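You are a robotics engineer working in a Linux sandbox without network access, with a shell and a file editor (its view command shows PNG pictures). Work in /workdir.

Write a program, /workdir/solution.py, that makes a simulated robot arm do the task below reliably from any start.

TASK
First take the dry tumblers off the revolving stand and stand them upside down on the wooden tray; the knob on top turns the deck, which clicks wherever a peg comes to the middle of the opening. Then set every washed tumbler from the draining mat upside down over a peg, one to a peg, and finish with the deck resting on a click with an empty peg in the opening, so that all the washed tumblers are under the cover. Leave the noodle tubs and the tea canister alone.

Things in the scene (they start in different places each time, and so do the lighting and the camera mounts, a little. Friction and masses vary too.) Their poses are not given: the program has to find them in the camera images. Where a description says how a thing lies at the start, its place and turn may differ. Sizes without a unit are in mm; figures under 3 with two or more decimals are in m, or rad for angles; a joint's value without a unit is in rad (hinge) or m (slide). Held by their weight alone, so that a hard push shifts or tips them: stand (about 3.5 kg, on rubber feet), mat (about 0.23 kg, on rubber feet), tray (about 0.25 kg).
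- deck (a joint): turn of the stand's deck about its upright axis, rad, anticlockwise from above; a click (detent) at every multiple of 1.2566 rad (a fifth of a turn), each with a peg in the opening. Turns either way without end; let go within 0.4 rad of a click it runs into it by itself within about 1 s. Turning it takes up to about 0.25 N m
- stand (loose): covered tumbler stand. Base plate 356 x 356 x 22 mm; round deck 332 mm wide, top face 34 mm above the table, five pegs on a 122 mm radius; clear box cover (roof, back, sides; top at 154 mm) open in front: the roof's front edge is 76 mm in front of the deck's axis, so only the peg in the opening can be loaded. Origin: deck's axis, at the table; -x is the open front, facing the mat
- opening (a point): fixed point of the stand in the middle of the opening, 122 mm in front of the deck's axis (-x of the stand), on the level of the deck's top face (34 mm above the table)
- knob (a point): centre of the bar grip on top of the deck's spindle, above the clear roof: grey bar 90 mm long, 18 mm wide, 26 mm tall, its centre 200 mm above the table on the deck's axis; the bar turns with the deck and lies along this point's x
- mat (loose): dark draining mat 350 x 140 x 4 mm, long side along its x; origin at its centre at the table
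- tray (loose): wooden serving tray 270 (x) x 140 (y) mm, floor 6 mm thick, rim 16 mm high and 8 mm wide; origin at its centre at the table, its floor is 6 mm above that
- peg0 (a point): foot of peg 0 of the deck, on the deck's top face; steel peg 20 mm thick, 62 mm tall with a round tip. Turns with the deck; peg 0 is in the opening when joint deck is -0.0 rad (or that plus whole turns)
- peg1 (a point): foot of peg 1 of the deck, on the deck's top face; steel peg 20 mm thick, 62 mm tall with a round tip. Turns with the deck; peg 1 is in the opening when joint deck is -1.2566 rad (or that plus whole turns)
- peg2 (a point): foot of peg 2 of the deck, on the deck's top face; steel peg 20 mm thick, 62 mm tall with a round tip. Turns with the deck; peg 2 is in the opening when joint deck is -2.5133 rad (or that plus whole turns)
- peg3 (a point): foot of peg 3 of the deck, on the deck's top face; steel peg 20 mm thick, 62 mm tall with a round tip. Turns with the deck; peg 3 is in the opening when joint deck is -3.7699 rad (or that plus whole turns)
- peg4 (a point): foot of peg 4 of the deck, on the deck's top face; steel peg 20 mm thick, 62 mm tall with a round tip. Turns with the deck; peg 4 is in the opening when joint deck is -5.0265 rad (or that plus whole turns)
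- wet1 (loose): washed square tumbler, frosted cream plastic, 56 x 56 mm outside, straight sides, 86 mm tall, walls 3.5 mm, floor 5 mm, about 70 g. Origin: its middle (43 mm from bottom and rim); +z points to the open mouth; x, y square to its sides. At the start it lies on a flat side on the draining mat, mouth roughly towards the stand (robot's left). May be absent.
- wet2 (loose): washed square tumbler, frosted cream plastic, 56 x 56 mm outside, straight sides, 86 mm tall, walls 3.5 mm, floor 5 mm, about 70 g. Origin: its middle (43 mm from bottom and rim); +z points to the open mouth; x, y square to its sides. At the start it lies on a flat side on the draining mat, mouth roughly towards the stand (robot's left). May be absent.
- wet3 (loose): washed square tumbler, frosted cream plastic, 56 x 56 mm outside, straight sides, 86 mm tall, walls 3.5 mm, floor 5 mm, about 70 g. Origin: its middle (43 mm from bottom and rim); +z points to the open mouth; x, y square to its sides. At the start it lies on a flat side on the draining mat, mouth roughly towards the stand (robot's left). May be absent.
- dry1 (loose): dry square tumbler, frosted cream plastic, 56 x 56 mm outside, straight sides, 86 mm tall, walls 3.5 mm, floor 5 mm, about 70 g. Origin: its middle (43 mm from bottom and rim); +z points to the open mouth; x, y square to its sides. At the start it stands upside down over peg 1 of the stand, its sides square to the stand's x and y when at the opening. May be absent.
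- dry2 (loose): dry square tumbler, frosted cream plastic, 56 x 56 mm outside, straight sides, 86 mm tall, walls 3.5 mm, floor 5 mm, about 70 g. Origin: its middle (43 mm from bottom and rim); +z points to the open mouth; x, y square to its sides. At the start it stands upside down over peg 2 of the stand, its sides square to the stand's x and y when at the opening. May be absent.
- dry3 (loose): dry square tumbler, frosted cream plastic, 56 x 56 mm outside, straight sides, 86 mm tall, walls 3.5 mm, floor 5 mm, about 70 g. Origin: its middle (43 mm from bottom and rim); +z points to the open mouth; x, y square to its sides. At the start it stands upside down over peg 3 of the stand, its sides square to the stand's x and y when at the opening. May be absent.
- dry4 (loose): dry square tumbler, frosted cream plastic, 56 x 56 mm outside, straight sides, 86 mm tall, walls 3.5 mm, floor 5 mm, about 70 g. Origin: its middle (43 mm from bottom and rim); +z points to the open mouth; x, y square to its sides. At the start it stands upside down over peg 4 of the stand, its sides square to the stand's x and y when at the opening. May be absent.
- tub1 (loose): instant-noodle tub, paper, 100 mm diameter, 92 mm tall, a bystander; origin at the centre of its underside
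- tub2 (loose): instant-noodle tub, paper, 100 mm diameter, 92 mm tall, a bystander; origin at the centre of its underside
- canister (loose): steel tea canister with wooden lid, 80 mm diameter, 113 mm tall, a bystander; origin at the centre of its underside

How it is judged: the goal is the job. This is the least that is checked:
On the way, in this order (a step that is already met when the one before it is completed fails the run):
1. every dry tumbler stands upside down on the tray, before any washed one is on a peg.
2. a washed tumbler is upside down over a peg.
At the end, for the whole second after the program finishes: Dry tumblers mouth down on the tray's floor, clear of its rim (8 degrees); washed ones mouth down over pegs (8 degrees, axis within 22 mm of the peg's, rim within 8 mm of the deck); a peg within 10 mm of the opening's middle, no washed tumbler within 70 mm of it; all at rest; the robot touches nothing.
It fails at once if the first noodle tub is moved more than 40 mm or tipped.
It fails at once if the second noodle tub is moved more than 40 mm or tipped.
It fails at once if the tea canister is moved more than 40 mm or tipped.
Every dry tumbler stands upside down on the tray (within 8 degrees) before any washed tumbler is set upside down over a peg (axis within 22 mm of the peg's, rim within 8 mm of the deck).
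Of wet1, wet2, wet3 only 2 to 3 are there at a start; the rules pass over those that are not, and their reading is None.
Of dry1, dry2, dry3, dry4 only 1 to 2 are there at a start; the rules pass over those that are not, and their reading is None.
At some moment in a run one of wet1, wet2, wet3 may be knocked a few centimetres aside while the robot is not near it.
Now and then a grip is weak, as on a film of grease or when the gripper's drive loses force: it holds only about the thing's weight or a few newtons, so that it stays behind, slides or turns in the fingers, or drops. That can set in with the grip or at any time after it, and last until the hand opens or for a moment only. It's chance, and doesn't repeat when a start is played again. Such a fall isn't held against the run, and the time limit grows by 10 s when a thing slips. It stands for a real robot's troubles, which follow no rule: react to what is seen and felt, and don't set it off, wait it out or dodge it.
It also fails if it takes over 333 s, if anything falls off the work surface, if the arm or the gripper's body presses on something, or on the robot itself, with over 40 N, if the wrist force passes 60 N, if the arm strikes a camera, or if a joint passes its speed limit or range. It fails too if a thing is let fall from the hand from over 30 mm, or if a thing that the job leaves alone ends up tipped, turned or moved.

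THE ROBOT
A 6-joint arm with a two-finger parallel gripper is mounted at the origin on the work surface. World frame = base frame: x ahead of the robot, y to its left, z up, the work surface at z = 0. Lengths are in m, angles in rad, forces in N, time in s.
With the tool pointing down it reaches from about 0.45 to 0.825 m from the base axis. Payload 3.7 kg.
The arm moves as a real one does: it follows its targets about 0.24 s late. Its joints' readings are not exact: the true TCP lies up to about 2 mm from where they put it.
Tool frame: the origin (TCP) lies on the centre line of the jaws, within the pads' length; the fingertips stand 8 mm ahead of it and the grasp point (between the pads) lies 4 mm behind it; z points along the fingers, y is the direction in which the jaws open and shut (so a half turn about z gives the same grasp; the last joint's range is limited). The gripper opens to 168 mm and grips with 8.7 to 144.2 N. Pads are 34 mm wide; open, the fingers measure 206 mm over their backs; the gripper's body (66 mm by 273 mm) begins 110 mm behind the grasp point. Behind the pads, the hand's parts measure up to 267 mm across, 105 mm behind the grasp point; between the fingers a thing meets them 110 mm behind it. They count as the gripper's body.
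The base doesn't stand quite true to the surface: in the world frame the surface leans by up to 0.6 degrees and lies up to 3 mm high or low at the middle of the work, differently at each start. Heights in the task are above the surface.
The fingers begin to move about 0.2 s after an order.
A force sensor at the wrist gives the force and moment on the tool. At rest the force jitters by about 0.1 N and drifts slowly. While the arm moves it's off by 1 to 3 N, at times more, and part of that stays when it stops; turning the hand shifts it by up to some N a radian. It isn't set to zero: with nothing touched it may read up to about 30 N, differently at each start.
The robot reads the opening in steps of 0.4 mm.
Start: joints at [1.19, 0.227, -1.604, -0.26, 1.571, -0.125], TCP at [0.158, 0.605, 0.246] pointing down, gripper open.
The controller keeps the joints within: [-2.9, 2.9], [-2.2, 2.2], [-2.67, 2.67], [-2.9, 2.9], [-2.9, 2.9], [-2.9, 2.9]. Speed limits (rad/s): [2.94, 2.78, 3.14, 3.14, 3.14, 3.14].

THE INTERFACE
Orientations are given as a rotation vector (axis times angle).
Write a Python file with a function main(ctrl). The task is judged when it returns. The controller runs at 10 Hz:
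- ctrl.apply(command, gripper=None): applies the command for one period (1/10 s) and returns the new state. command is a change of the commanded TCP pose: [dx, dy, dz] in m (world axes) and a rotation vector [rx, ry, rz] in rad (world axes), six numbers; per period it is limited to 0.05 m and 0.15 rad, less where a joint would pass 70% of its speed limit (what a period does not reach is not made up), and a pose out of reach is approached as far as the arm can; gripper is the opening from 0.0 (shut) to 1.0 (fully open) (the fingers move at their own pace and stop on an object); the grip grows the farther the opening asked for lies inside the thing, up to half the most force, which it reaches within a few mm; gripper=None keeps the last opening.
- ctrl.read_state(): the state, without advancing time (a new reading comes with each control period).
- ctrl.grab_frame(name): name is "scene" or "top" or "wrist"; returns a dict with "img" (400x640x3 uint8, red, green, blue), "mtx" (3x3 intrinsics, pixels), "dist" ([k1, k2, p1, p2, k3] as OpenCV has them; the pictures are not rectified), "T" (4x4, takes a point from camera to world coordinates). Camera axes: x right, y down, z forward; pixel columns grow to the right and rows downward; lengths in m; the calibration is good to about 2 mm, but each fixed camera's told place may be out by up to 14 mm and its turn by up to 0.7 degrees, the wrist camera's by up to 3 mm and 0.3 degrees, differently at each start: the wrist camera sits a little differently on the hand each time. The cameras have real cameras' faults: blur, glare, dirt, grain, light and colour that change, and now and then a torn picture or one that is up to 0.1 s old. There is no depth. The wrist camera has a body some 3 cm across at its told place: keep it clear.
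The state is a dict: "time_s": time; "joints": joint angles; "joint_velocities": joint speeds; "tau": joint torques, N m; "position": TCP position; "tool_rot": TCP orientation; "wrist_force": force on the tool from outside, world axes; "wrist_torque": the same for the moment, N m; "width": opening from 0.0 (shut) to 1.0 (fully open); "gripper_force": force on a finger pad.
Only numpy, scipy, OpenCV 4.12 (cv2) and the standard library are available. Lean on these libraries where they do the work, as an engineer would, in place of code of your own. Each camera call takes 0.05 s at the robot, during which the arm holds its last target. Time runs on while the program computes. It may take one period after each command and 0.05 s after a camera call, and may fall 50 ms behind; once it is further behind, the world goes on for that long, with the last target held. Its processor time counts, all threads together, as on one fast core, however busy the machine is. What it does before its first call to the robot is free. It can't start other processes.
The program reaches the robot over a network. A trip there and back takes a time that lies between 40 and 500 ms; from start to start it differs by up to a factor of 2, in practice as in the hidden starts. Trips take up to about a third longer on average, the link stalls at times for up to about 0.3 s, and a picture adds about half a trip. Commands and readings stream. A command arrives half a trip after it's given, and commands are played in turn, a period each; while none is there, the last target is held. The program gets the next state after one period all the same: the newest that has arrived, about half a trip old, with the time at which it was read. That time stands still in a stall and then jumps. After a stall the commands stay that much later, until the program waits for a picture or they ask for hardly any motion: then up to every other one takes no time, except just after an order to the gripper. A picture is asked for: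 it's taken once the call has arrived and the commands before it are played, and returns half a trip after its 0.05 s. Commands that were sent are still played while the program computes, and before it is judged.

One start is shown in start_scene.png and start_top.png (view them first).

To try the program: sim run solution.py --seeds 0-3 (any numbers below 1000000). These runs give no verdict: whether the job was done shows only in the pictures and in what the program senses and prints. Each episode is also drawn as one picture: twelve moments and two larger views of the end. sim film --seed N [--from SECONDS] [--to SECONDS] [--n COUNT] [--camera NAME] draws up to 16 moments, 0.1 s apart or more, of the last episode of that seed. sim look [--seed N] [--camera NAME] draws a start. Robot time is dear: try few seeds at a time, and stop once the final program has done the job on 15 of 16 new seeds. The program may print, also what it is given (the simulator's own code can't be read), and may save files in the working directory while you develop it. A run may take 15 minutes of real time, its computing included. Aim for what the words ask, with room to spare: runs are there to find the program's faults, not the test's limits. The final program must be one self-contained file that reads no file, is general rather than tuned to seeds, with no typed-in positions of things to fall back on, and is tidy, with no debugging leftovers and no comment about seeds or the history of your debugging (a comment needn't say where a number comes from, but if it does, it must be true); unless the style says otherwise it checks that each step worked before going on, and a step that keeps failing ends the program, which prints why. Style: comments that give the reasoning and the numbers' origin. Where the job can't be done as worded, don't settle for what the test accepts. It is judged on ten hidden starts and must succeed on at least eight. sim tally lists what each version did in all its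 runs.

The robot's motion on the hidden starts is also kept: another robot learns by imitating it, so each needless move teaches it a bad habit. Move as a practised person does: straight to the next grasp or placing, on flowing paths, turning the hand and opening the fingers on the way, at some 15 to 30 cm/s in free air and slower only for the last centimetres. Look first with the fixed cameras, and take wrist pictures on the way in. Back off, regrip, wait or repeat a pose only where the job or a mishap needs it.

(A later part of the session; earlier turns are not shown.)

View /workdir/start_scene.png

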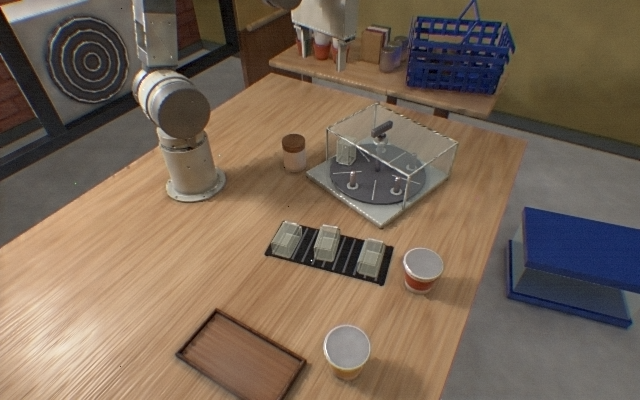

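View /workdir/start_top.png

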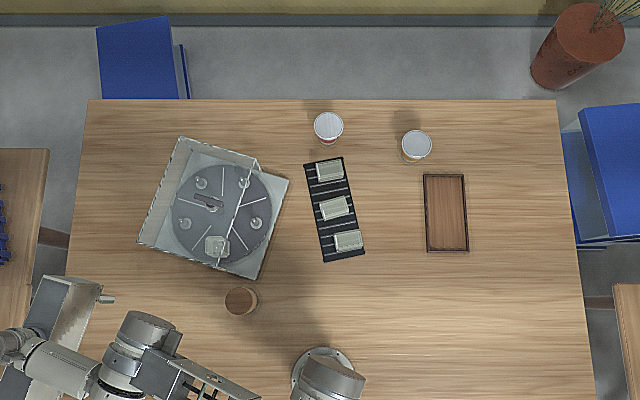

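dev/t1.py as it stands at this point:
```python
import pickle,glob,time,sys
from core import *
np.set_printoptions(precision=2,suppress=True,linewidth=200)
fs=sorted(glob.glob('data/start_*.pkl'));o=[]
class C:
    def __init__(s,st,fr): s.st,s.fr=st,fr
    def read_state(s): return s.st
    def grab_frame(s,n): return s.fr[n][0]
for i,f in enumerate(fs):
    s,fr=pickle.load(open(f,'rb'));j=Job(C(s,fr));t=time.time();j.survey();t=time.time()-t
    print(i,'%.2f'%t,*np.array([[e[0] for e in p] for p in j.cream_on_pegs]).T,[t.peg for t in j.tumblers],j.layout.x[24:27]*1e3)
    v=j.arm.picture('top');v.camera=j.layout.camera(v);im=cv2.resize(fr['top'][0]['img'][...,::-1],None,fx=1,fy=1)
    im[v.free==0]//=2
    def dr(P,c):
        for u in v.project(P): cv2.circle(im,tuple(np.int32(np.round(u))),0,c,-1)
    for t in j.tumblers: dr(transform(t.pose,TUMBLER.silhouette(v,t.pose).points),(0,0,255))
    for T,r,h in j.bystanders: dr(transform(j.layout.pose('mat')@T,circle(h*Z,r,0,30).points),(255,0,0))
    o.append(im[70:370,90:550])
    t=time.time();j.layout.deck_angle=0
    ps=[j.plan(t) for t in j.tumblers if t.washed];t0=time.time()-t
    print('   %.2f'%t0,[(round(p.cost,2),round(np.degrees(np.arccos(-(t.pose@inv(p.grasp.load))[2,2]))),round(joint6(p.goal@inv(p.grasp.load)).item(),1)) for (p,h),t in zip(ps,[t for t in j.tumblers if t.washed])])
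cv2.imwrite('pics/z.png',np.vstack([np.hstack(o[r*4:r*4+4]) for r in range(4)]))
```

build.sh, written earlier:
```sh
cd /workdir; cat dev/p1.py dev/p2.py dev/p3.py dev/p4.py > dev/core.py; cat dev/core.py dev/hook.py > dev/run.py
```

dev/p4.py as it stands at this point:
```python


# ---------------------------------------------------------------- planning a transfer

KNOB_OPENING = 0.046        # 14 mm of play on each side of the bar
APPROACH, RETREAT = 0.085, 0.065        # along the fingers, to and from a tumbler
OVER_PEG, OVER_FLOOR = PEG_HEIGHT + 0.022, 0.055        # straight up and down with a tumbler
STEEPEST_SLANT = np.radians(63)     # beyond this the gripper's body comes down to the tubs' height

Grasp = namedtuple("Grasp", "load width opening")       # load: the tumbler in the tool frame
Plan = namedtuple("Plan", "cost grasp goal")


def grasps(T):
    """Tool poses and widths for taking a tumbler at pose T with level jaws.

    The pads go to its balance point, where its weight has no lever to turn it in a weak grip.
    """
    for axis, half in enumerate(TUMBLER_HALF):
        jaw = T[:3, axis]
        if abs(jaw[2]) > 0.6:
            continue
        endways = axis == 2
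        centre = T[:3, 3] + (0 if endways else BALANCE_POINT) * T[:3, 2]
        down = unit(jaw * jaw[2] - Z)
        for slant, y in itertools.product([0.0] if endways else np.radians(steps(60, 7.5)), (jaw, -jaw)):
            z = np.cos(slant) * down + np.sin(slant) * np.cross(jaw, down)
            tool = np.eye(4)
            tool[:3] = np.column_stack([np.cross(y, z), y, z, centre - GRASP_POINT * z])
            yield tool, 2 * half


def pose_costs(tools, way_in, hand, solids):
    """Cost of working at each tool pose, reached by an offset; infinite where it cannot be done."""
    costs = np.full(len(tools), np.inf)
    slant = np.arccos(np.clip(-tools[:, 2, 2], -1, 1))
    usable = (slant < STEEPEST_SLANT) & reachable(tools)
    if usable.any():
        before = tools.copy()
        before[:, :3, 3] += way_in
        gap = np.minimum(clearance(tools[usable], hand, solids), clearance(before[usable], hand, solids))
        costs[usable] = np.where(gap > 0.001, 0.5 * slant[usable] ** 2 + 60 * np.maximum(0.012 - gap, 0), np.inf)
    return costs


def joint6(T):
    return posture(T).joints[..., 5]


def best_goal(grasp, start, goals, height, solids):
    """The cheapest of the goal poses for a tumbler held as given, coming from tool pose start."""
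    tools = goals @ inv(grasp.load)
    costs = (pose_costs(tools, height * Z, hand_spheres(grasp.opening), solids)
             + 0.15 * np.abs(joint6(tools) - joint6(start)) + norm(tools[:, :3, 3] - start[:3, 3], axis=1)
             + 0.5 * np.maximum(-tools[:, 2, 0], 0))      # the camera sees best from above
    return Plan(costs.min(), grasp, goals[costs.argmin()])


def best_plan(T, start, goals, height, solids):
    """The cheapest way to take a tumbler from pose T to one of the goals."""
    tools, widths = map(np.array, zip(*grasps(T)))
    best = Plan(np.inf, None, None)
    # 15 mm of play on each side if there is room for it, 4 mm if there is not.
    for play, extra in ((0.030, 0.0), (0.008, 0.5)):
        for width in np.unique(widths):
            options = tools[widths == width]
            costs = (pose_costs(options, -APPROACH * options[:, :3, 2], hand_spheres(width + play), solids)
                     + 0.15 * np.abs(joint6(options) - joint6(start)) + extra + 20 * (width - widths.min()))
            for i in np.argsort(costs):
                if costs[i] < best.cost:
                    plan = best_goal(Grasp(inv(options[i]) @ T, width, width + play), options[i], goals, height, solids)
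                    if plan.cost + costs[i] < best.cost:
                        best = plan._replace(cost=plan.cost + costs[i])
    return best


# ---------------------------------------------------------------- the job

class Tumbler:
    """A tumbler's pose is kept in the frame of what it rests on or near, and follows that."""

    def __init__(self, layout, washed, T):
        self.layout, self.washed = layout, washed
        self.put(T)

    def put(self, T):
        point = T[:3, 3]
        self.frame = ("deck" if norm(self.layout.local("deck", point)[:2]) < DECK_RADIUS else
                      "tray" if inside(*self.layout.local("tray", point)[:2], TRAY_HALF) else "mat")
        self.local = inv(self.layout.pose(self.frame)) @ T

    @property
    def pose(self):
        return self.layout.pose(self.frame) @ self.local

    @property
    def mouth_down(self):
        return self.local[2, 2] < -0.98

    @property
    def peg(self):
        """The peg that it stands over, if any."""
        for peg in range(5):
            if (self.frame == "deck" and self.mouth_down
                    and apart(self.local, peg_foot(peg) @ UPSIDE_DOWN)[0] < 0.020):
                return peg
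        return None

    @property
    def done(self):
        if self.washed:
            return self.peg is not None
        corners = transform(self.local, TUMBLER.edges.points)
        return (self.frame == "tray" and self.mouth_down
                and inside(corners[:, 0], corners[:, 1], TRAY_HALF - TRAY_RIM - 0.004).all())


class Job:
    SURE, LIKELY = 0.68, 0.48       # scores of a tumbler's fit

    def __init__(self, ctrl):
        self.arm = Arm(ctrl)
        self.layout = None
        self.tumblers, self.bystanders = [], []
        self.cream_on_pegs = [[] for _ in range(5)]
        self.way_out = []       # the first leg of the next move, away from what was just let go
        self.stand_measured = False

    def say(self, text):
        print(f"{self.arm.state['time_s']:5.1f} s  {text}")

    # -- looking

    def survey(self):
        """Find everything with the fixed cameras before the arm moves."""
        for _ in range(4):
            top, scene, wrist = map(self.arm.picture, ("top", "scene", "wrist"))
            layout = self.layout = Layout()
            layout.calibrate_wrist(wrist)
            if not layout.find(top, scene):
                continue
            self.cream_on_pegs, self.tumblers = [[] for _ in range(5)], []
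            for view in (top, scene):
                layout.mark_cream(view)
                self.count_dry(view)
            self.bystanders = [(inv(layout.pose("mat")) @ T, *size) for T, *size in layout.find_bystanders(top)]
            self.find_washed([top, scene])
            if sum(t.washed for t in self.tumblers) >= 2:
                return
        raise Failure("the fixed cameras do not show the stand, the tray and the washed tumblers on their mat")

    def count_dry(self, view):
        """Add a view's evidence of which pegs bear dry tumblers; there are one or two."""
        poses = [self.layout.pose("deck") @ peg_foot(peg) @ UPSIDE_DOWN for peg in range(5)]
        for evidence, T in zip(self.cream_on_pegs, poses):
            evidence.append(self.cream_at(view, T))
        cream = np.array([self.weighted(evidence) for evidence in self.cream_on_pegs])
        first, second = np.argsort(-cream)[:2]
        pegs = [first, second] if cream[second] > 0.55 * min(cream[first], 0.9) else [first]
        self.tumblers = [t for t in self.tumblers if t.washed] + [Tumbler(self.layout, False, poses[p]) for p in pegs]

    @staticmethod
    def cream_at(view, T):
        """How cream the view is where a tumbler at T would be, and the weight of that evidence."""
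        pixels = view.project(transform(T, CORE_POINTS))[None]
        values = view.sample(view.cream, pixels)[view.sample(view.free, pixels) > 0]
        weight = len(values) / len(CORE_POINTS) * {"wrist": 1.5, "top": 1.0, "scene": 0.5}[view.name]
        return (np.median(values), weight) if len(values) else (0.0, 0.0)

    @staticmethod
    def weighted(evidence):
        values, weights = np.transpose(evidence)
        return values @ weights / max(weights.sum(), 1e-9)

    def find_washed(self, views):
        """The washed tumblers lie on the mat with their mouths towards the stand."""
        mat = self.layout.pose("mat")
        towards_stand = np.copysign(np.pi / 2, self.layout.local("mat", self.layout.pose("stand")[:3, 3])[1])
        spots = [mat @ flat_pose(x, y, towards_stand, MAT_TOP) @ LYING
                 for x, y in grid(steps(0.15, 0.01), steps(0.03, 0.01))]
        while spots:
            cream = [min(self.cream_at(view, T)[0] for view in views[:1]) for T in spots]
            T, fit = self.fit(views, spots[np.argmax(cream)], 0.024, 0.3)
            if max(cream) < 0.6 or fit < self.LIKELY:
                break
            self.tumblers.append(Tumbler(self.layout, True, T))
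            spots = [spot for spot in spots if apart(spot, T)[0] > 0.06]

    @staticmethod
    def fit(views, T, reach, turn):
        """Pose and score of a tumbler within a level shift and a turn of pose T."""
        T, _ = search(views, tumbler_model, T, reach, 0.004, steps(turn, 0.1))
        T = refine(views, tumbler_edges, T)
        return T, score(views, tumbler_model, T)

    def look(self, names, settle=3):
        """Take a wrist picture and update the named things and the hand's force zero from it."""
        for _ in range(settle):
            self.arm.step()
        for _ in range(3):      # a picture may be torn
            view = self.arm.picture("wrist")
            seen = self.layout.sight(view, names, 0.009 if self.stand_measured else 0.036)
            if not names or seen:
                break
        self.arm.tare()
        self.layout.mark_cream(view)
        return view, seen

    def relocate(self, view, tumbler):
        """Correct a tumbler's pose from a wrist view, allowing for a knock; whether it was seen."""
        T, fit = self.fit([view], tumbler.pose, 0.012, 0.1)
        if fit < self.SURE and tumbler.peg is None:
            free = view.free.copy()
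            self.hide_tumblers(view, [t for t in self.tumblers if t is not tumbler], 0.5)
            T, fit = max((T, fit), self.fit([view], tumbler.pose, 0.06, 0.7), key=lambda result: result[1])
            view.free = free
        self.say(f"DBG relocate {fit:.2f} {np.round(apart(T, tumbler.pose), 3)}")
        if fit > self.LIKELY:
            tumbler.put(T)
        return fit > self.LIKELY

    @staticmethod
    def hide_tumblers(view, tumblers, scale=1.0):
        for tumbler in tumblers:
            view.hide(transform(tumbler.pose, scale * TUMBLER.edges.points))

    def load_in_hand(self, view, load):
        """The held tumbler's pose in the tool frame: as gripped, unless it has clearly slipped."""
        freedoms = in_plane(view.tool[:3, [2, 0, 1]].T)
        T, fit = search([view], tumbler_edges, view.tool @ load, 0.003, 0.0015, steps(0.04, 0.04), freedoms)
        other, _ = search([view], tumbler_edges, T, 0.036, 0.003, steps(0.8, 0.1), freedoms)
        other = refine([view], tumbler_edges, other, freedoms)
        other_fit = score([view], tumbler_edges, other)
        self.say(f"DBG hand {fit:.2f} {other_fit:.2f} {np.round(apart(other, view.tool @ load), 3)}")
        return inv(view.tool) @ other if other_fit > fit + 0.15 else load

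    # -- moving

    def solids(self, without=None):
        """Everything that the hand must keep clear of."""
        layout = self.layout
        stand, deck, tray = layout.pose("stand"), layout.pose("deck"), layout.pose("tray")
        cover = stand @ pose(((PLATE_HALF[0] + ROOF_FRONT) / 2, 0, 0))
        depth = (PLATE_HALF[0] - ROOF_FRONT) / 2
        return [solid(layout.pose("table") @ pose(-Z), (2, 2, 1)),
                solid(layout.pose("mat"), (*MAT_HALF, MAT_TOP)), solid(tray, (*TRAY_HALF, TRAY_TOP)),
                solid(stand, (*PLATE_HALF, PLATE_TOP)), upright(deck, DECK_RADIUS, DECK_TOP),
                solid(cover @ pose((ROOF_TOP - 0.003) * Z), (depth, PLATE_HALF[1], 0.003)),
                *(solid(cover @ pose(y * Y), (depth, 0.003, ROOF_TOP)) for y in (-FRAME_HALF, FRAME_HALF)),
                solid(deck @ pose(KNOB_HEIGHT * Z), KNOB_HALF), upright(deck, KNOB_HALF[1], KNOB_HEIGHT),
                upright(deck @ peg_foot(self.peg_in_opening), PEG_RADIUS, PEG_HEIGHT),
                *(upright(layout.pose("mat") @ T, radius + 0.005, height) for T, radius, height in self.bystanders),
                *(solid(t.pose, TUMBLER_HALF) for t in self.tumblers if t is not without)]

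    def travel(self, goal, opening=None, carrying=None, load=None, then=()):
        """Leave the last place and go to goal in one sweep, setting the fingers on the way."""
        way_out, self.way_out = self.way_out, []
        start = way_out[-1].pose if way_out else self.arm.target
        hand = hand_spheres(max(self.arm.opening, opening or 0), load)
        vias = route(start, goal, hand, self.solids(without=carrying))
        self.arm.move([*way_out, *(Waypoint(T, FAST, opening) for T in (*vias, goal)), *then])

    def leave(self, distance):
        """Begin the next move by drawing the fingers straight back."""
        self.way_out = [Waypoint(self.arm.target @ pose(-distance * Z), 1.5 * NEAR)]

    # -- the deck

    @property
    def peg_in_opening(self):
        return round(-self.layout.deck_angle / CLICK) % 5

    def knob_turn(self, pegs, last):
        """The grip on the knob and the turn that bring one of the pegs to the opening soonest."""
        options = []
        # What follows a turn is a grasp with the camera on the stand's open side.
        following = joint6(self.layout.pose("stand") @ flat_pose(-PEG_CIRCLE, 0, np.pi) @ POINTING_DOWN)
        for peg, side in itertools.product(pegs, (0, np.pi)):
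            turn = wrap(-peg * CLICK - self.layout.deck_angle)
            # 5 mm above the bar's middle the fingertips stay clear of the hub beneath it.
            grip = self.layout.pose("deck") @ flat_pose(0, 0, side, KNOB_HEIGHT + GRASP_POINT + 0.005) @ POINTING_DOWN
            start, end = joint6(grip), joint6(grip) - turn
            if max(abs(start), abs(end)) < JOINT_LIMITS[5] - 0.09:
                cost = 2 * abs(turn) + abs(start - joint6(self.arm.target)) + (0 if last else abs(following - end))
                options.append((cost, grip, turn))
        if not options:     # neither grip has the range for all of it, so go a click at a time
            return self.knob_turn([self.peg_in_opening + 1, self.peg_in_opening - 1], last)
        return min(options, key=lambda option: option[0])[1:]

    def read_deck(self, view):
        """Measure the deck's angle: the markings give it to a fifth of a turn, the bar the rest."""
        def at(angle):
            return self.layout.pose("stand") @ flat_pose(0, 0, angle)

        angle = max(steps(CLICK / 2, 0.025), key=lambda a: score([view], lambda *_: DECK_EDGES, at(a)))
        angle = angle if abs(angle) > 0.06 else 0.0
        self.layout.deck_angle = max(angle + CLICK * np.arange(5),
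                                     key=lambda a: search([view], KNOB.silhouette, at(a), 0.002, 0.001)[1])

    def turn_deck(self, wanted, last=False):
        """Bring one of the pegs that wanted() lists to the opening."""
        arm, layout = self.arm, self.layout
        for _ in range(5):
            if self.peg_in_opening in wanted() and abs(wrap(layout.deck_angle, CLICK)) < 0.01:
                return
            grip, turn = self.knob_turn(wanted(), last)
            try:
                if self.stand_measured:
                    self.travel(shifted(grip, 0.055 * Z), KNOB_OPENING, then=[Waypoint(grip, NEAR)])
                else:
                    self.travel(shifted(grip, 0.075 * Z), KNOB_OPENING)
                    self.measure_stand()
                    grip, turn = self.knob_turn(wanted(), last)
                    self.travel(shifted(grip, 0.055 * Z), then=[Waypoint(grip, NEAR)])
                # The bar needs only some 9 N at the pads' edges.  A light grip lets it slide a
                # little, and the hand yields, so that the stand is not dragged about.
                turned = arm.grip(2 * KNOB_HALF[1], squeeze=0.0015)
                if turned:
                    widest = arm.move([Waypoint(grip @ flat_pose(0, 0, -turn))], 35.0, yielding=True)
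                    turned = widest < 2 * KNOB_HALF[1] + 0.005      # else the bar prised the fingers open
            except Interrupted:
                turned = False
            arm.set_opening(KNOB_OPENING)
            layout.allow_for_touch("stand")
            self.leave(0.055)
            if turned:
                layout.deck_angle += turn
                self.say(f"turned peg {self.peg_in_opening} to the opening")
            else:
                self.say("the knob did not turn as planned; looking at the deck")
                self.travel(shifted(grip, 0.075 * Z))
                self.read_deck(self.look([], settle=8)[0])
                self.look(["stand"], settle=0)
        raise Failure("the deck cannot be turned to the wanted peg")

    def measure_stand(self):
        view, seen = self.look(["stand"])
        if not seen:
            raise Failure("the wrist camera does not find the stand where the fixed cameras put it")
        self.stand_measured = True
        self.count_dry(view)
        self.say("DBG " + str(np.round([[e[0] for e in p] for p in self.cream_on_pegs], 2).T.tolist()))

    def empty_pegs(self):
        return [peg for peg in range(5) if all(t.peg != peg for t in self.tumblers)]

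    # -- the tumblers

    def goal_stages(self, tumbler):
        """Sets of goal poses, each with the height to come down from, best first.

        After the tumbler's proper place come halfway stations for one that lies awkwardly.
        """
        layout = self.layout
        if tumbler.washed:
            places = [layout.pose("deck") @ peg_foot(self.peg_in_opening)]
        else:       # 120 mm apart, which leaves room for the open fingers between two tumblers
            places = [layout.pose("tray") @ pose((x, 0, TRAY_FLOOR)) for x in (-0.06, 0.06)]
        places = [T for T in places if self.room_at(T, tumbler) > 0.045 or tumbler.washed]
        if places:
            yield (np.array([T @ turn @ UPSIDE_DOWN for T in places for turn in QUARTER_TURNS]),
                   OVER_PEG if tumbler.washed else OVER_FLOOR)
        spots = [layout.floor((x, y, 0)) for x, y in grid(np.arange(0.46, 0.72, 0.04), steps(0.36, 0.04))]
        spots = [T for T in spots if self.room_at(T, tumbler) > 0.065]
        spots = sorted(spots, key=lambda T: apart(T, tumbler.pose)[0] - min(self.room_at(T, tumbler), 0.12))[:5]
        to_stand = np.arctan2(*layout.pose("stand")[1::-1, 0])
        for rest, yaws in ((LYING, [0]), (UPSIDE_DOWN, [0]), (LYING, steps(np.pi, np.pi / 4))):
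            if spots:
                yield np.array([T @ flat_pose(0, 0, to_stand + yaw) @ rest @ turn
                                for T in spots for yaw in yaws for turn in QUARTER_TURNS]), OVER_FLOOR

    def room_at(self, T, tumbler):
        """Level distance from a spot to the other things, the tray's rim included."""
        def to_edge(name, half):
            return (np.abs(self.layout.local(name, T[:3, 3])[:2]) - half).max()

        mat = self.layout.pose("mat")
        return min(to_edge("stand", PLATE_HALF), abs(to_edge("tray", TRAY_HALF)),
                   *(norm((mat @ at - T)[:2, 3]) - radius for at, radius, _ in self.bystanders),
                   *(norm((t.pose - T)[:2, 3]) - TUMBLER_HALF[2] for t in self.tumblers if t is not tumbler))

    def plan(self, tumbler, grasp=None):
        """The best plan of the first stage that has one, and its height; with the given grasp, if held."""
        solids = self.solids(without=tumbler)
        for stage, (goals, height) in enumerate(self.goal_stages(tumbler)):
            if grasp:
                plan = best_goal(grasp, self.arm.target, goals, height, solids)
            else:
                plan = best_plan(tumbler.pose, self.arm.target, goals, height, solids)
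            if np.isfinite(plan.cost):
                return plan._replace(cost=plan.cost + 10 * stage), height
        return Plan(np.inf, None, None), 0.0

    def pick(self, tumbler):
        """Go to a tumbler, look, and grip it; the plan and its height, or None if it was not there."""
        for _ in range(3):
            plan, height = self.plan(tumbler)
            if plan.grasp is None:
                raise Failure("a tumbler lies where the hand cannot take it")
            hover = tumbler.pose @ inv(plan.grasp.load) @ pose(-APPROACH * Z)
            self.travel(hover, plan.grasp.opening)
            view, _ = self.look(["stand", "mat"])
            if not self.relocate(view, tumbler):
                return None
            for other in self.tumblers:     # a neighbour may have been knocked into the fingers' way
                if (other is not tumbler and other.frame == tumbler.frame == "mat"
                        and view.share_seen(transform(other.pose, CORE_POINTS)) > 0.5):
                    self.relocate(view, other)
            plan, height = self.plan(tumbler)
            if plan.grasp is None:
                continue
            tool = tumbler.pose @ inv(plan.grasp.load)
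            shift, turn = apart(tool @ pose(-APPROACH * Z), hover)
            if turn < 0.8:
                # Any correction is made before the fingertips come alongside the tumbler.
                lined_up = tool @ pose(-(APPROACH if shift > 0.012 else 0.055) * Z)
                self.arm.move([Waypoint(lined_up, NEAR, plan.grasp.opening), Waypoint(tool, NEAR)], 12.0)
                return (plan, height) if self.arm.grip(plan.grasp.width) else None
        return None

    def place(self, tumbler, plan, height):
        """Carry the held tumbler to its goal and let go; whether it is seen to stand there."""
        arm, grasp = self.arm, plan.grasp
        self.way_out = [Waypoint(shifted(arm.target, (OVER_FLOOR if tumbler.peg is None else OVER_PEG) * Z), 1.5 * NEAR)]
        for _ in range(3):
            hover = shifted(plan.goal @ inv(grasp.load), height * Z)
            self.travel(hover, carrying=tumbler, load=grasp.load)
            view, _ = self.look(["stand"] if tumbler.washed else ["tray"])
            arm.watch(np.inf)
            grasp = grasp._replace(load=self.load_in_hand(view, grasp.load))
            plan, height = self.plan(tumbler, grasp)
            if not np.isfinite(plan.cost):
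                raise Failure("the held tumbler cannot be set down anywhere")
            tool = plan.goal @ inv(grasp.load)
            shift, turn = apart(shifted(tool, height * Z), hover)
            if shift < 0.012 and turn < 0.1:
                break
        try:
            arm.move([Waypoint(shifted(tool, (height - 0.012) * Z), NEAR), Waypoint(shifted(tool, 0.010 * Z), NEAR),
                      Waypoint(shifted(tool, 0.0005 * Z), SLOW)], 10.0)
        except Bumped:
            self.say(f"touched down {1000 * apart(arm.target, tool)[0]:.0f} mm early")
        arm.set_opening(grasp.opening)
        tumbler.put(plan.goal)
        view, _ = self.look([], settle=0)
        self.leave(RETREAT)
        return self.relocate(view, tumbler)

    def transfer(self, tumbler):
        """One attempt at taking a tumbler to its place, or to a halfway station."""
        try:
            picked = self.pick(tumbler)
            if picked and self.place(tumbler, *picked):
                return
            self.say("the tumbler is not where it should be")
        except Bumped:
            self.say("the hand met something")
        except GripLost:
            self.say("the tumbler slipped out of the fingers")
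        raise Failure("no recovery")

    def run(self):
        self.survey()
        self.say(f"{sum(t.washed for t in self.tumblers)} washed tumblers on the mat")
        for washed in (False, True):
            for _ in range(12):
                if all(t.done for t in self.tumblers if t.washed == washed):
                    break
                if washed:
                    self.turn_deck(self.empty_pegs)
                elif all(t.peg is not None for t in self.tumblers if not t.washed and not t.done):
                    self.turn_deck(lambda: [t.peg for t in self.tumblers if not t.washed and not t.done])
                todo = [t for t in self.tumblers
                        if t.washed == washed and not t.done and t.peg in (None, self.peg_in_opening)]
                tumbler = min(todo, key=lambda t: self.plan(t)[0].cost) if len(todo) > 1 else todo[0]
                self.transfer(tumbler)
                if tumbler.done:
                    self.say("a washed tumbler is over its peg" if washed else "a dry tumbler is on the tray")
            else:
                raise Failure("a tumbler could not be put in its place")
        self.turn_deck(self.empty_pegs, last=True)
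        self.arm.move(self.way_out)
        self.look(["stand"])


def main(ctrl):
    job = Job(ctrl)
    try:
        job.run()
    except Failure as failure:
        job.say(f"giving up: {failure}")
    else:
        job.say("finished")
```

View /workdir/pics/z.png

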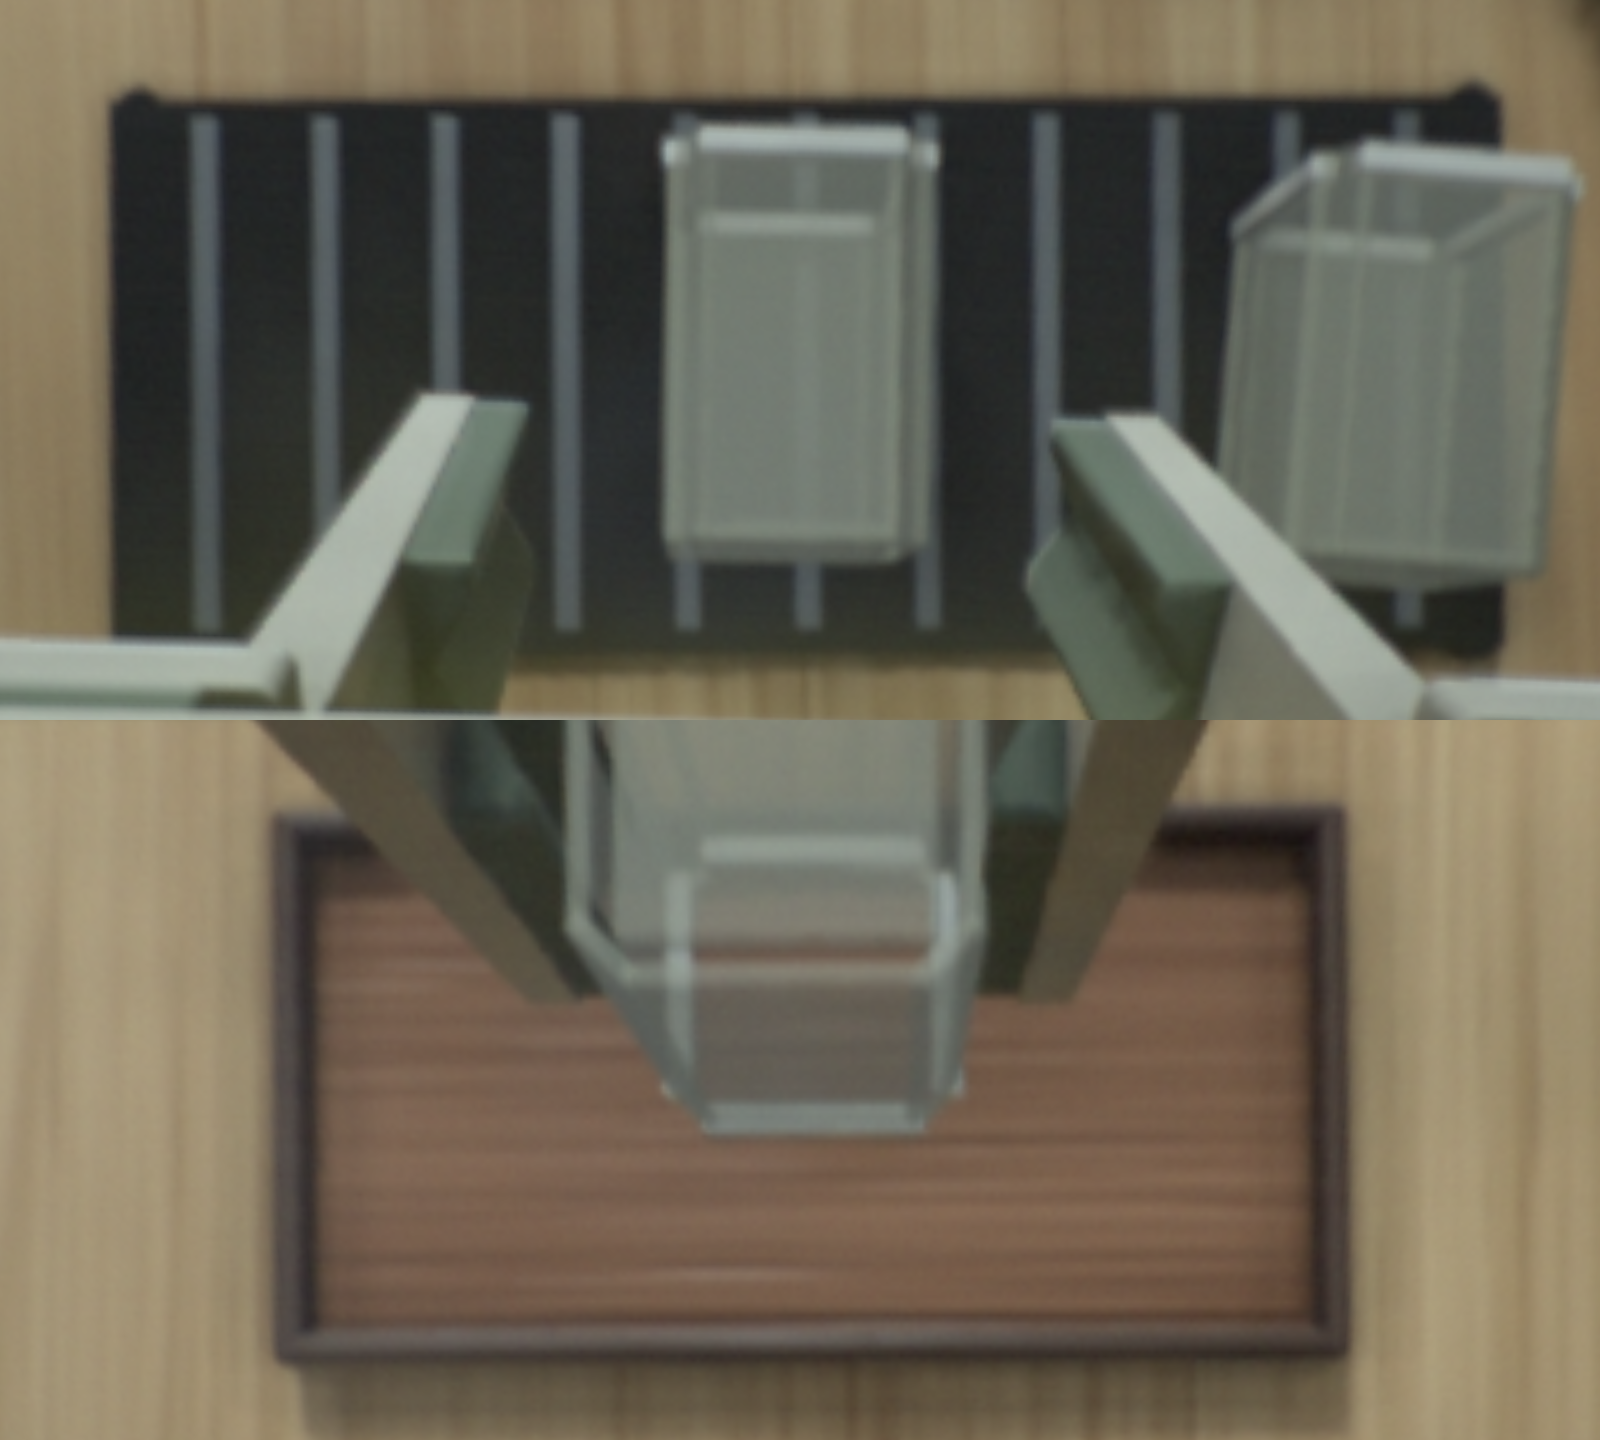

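```bash
cd /workdir; python3 - <<'E'
s=open('dev/p4.py').read()
a=s.index('        spots = [mat @ flat_pose(x, y, towards');b=s.index('    @staticmethod\n    def fit(')
s=s[:a]+'''        spots = grid(steps(0.15, 0.01), steps(0.03, 0.01))
        poses = [mat @ flat_pose(x, y, towards_stand, MAT_TOP) @ LYING for x, y in spots]
        cream = np.array([views[0].sample(views[0].cream, views[0].project(transform(T, CORE_POINTS))[None]).mean()
                          for T in poses])
        for _ in range(3):
            T, fit = self.fit(views, poses[cream.argmax()], 0.024, 0.3)
            self.say(f"DBG wet {cream.max():.2f} {fit:.2f}")
            if cream.max() > 0.6 and fit > self.SURE:
                self.tumblers.append(Tumbler(self.layout, True, T))
            cream[np.abs(spots[:, 0] - self.layout.local("mat", T[:3, 3])[0]) < 2 * TUMBLER_HALF[0]] = 0

'''+s[b:]
open('dev/p4.py','w').write(s)
E
sh dev/build.sh; export OMP_NUM_THREADS=1; python3 dev/t1.py | sed 's/np.float64//g;s/  0.0 s  DBG//' | awk '/wet/{printf "%s;",$0;next}{print}'
```

View /workdir/pics/z.png

```text
 wet 1.20 0.93; wet 1.18 0.93; wet 0.67 0.41;0 0.45 [ 0.03  1.08  0.25  1.16 -0.01] [-0.05  1.2   0.54  0.98 -0.03] [1, 3, None, None] [-0.62  6.7   4.11]
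   0.10 [((1.58), 53, -1.9), ((1.7), 38, -2.1)]
 wet 1.20 0.94; wet 1.20 0.96; wet 1.20 0.95;1 0.39 [-0.04  0.75  0.03 -0.05  0.69] [-0.17  1.2   0.04  0.55  1.2 ] [1, 4, None, None, None] [ 0.74  4.85 -2.31]
   0.14 [((1.47), 53, -1.3), ((1.47), 53, -1.3), ((2.36), 45, 1.7)]
 wet 1.20 0.96; wet 1.20 0.95; wet 0.86 0.26;2 0.39 [-0.24  1.15  0.13  0.04  0.06] [-0.15  1.2   0.28  0.5   0.33] [1, None, None] [ 0.09  1.01 -2.46]
   0.08 [((1.58), 45, -1.6), ((1.67), 38, -1.6)]
 wet 1.20 0.97; wet 1.20 0.96; wet 1.20 0.95;3 0.38 [-0.13  0.23  0.33  0.1   1.03] [-0.06  0.11  0.59  0.77  1.2 ] [4, None, None, None] [-0.41  2.87 -4.95]
   0.14 [((1.45), 53, -1.7), ((1.55), 53, -1.7), ((1.64), 53, -1.7)]
 wet 1.20 0.97; wet 1.20 0.96; wet 0.66 0.46;4 0.38 [ 0.38  0.12  0.08 -0.01  0.73] [0.01 0.12 0.2  0.47 1.2 ] [4, None, None] [-0.2   8.87 -3.73]
   0.10 [((1.47), 53, -1.4), ((1.54), 53, -1.4)]
 wet 1.20 0.90; wet 1.20 0.95; wet 1.20 0.96;5 0.40 [0.05 0.01 0.12 0.08 0.9 ] [-0.06 -0.39  0.32  0.65  1.13] [4, None, None, None] [-0.45  4.47 -3.5 ]
   0.13 [((1.55), 53, -1.6), ((1.63), 53, -1.6), ((1.68), 38, -1.8)]
 wet 1.20 0.94; wet 1.20 0.94; wet 1.20 0.95;6 0.39 [-0.01  0.86  0.91 -0.01  0.01] [0.04 1.19 0.88 0.75 0.14] [1, 2, None, None, None] [-0.06  6.7  -4.8 ]
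   0.16 [((1.53), 53, -1.4), ((1.53), 45, -1.4), ((1.7), 53, -1.4)]
 wet 1.20 0.94; wet 1.20 0.96; wet 0.95 0.49;7 0.38 [-0.19  1.06  0.26  0.12  0.08] [-0.11  1.2   0.54  0.61  0.22] [1, None, None] [-0.26  1.37 -7.68]
   0.09 [((1.52), 53, -1.8), ((1.81), 45, -1.9)]
 wet 1.20 0.86; wet 1.19 0.95; wet 0.80 0.39;8 0.39 [-0.17  0.03  1.2   1.09  0.09] [0.02 0.08 1.2  0.96 0.16] [2, 3, None, None] [ 0.49  1.03 -0.85]
   0.10 [((1.48), 53, -1.6), ((1.66), 53, -1.6)]
 wet 1.20 0.88; wet 1.20 0.91; wet 1.20 0.94;9 0.41 [-0.14  0.02  0.61  0.03 -0.14] [0.04 0.07 1.11 0.55 0.03] [2, None, None, None] [ 0.03  1.45 -1.75]
   0.12 [((1.48), 45, -1.8), ((1.46), 53, -1.7), ((1.57), 30, -2.0)]
 wet 1.20 0.95; wet 1.20 0.94; wet 0.99 0.39;10 0.41 [-0.12  0.11  1.14  0.02  0.08] [-0.05 -0.16  1.19  0.78  0.35] [2, None, None] [-0.05  7.01 -1.65]
   0.09 [((1.48), 45, -1.5), ((1.51), 45, -1.5)]
 wet 1.19 0.96; wet 1.14 0.96; wet 0.45 0.46;11 0.39 [-0.5   0.3   0.05  0.06  0.47] [-0.13  1.2   0.47  0.5   1.2 ] [4, 1, None, None] [-0.6   0.16 -2.36]
   0.26 [((10.28), 0, 1.7), ((10.29), 0, 1.6)]
 wet 1.20 0.90; wet 1.20 0.93; wet 0.63 0.32;12 0.39 [ 0.1   0.9   0.03 -0.04  0.75] [0.07 0.72 0.16 0.28 0.86] [1, 4, None, None] [-0.26  1.5  -8.57]
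   0.08 [((1.49), 53, -1.5), ((2.23), 38, -1.7)]
 wet 1.19 0.94; wet 1.19 0.93; wet 0.65 0.39;13 0.39 [-0.14  0.44 -0.    1.02  0.79] [0.08 0.2  0.6  0.87 1.2 ] [3, 4, None, None] [ 0.21  4.43 -2.73]
   0.10 [((1.57), 53, -1.5), ((1.62), 53, -1.5)]
 wet 1.20 0.85; wet 1.20 0.93; wet 1.20 0.95;14 0.40 [-0.    0.05  0.06  0.03  1.01] [ 0.18 -0.3   0.66  0.52  1.2 ] [4, None, None, None] [ 0.12  3.34 -5.16]
   0.14 [((1.55), 53, -1.7), ((1.55), 53, -1.7), ((1.62), 38, -1.9)]
 wet 1.20 0.90; wet 1.20 0.91; wet 1.20 0.88;15 0.41 [-0.1   0.95  0.95  0.13  0.05] [-0.03  1.2   1.04  0.43  0.4 ] [1, 2, None, None, None] [-0.39  8.7  -2.83]
   0.14 [((1.48), 45, -1.4), ((1.53), 53, -1.4), ((1.62), 38, -1.5)]
```

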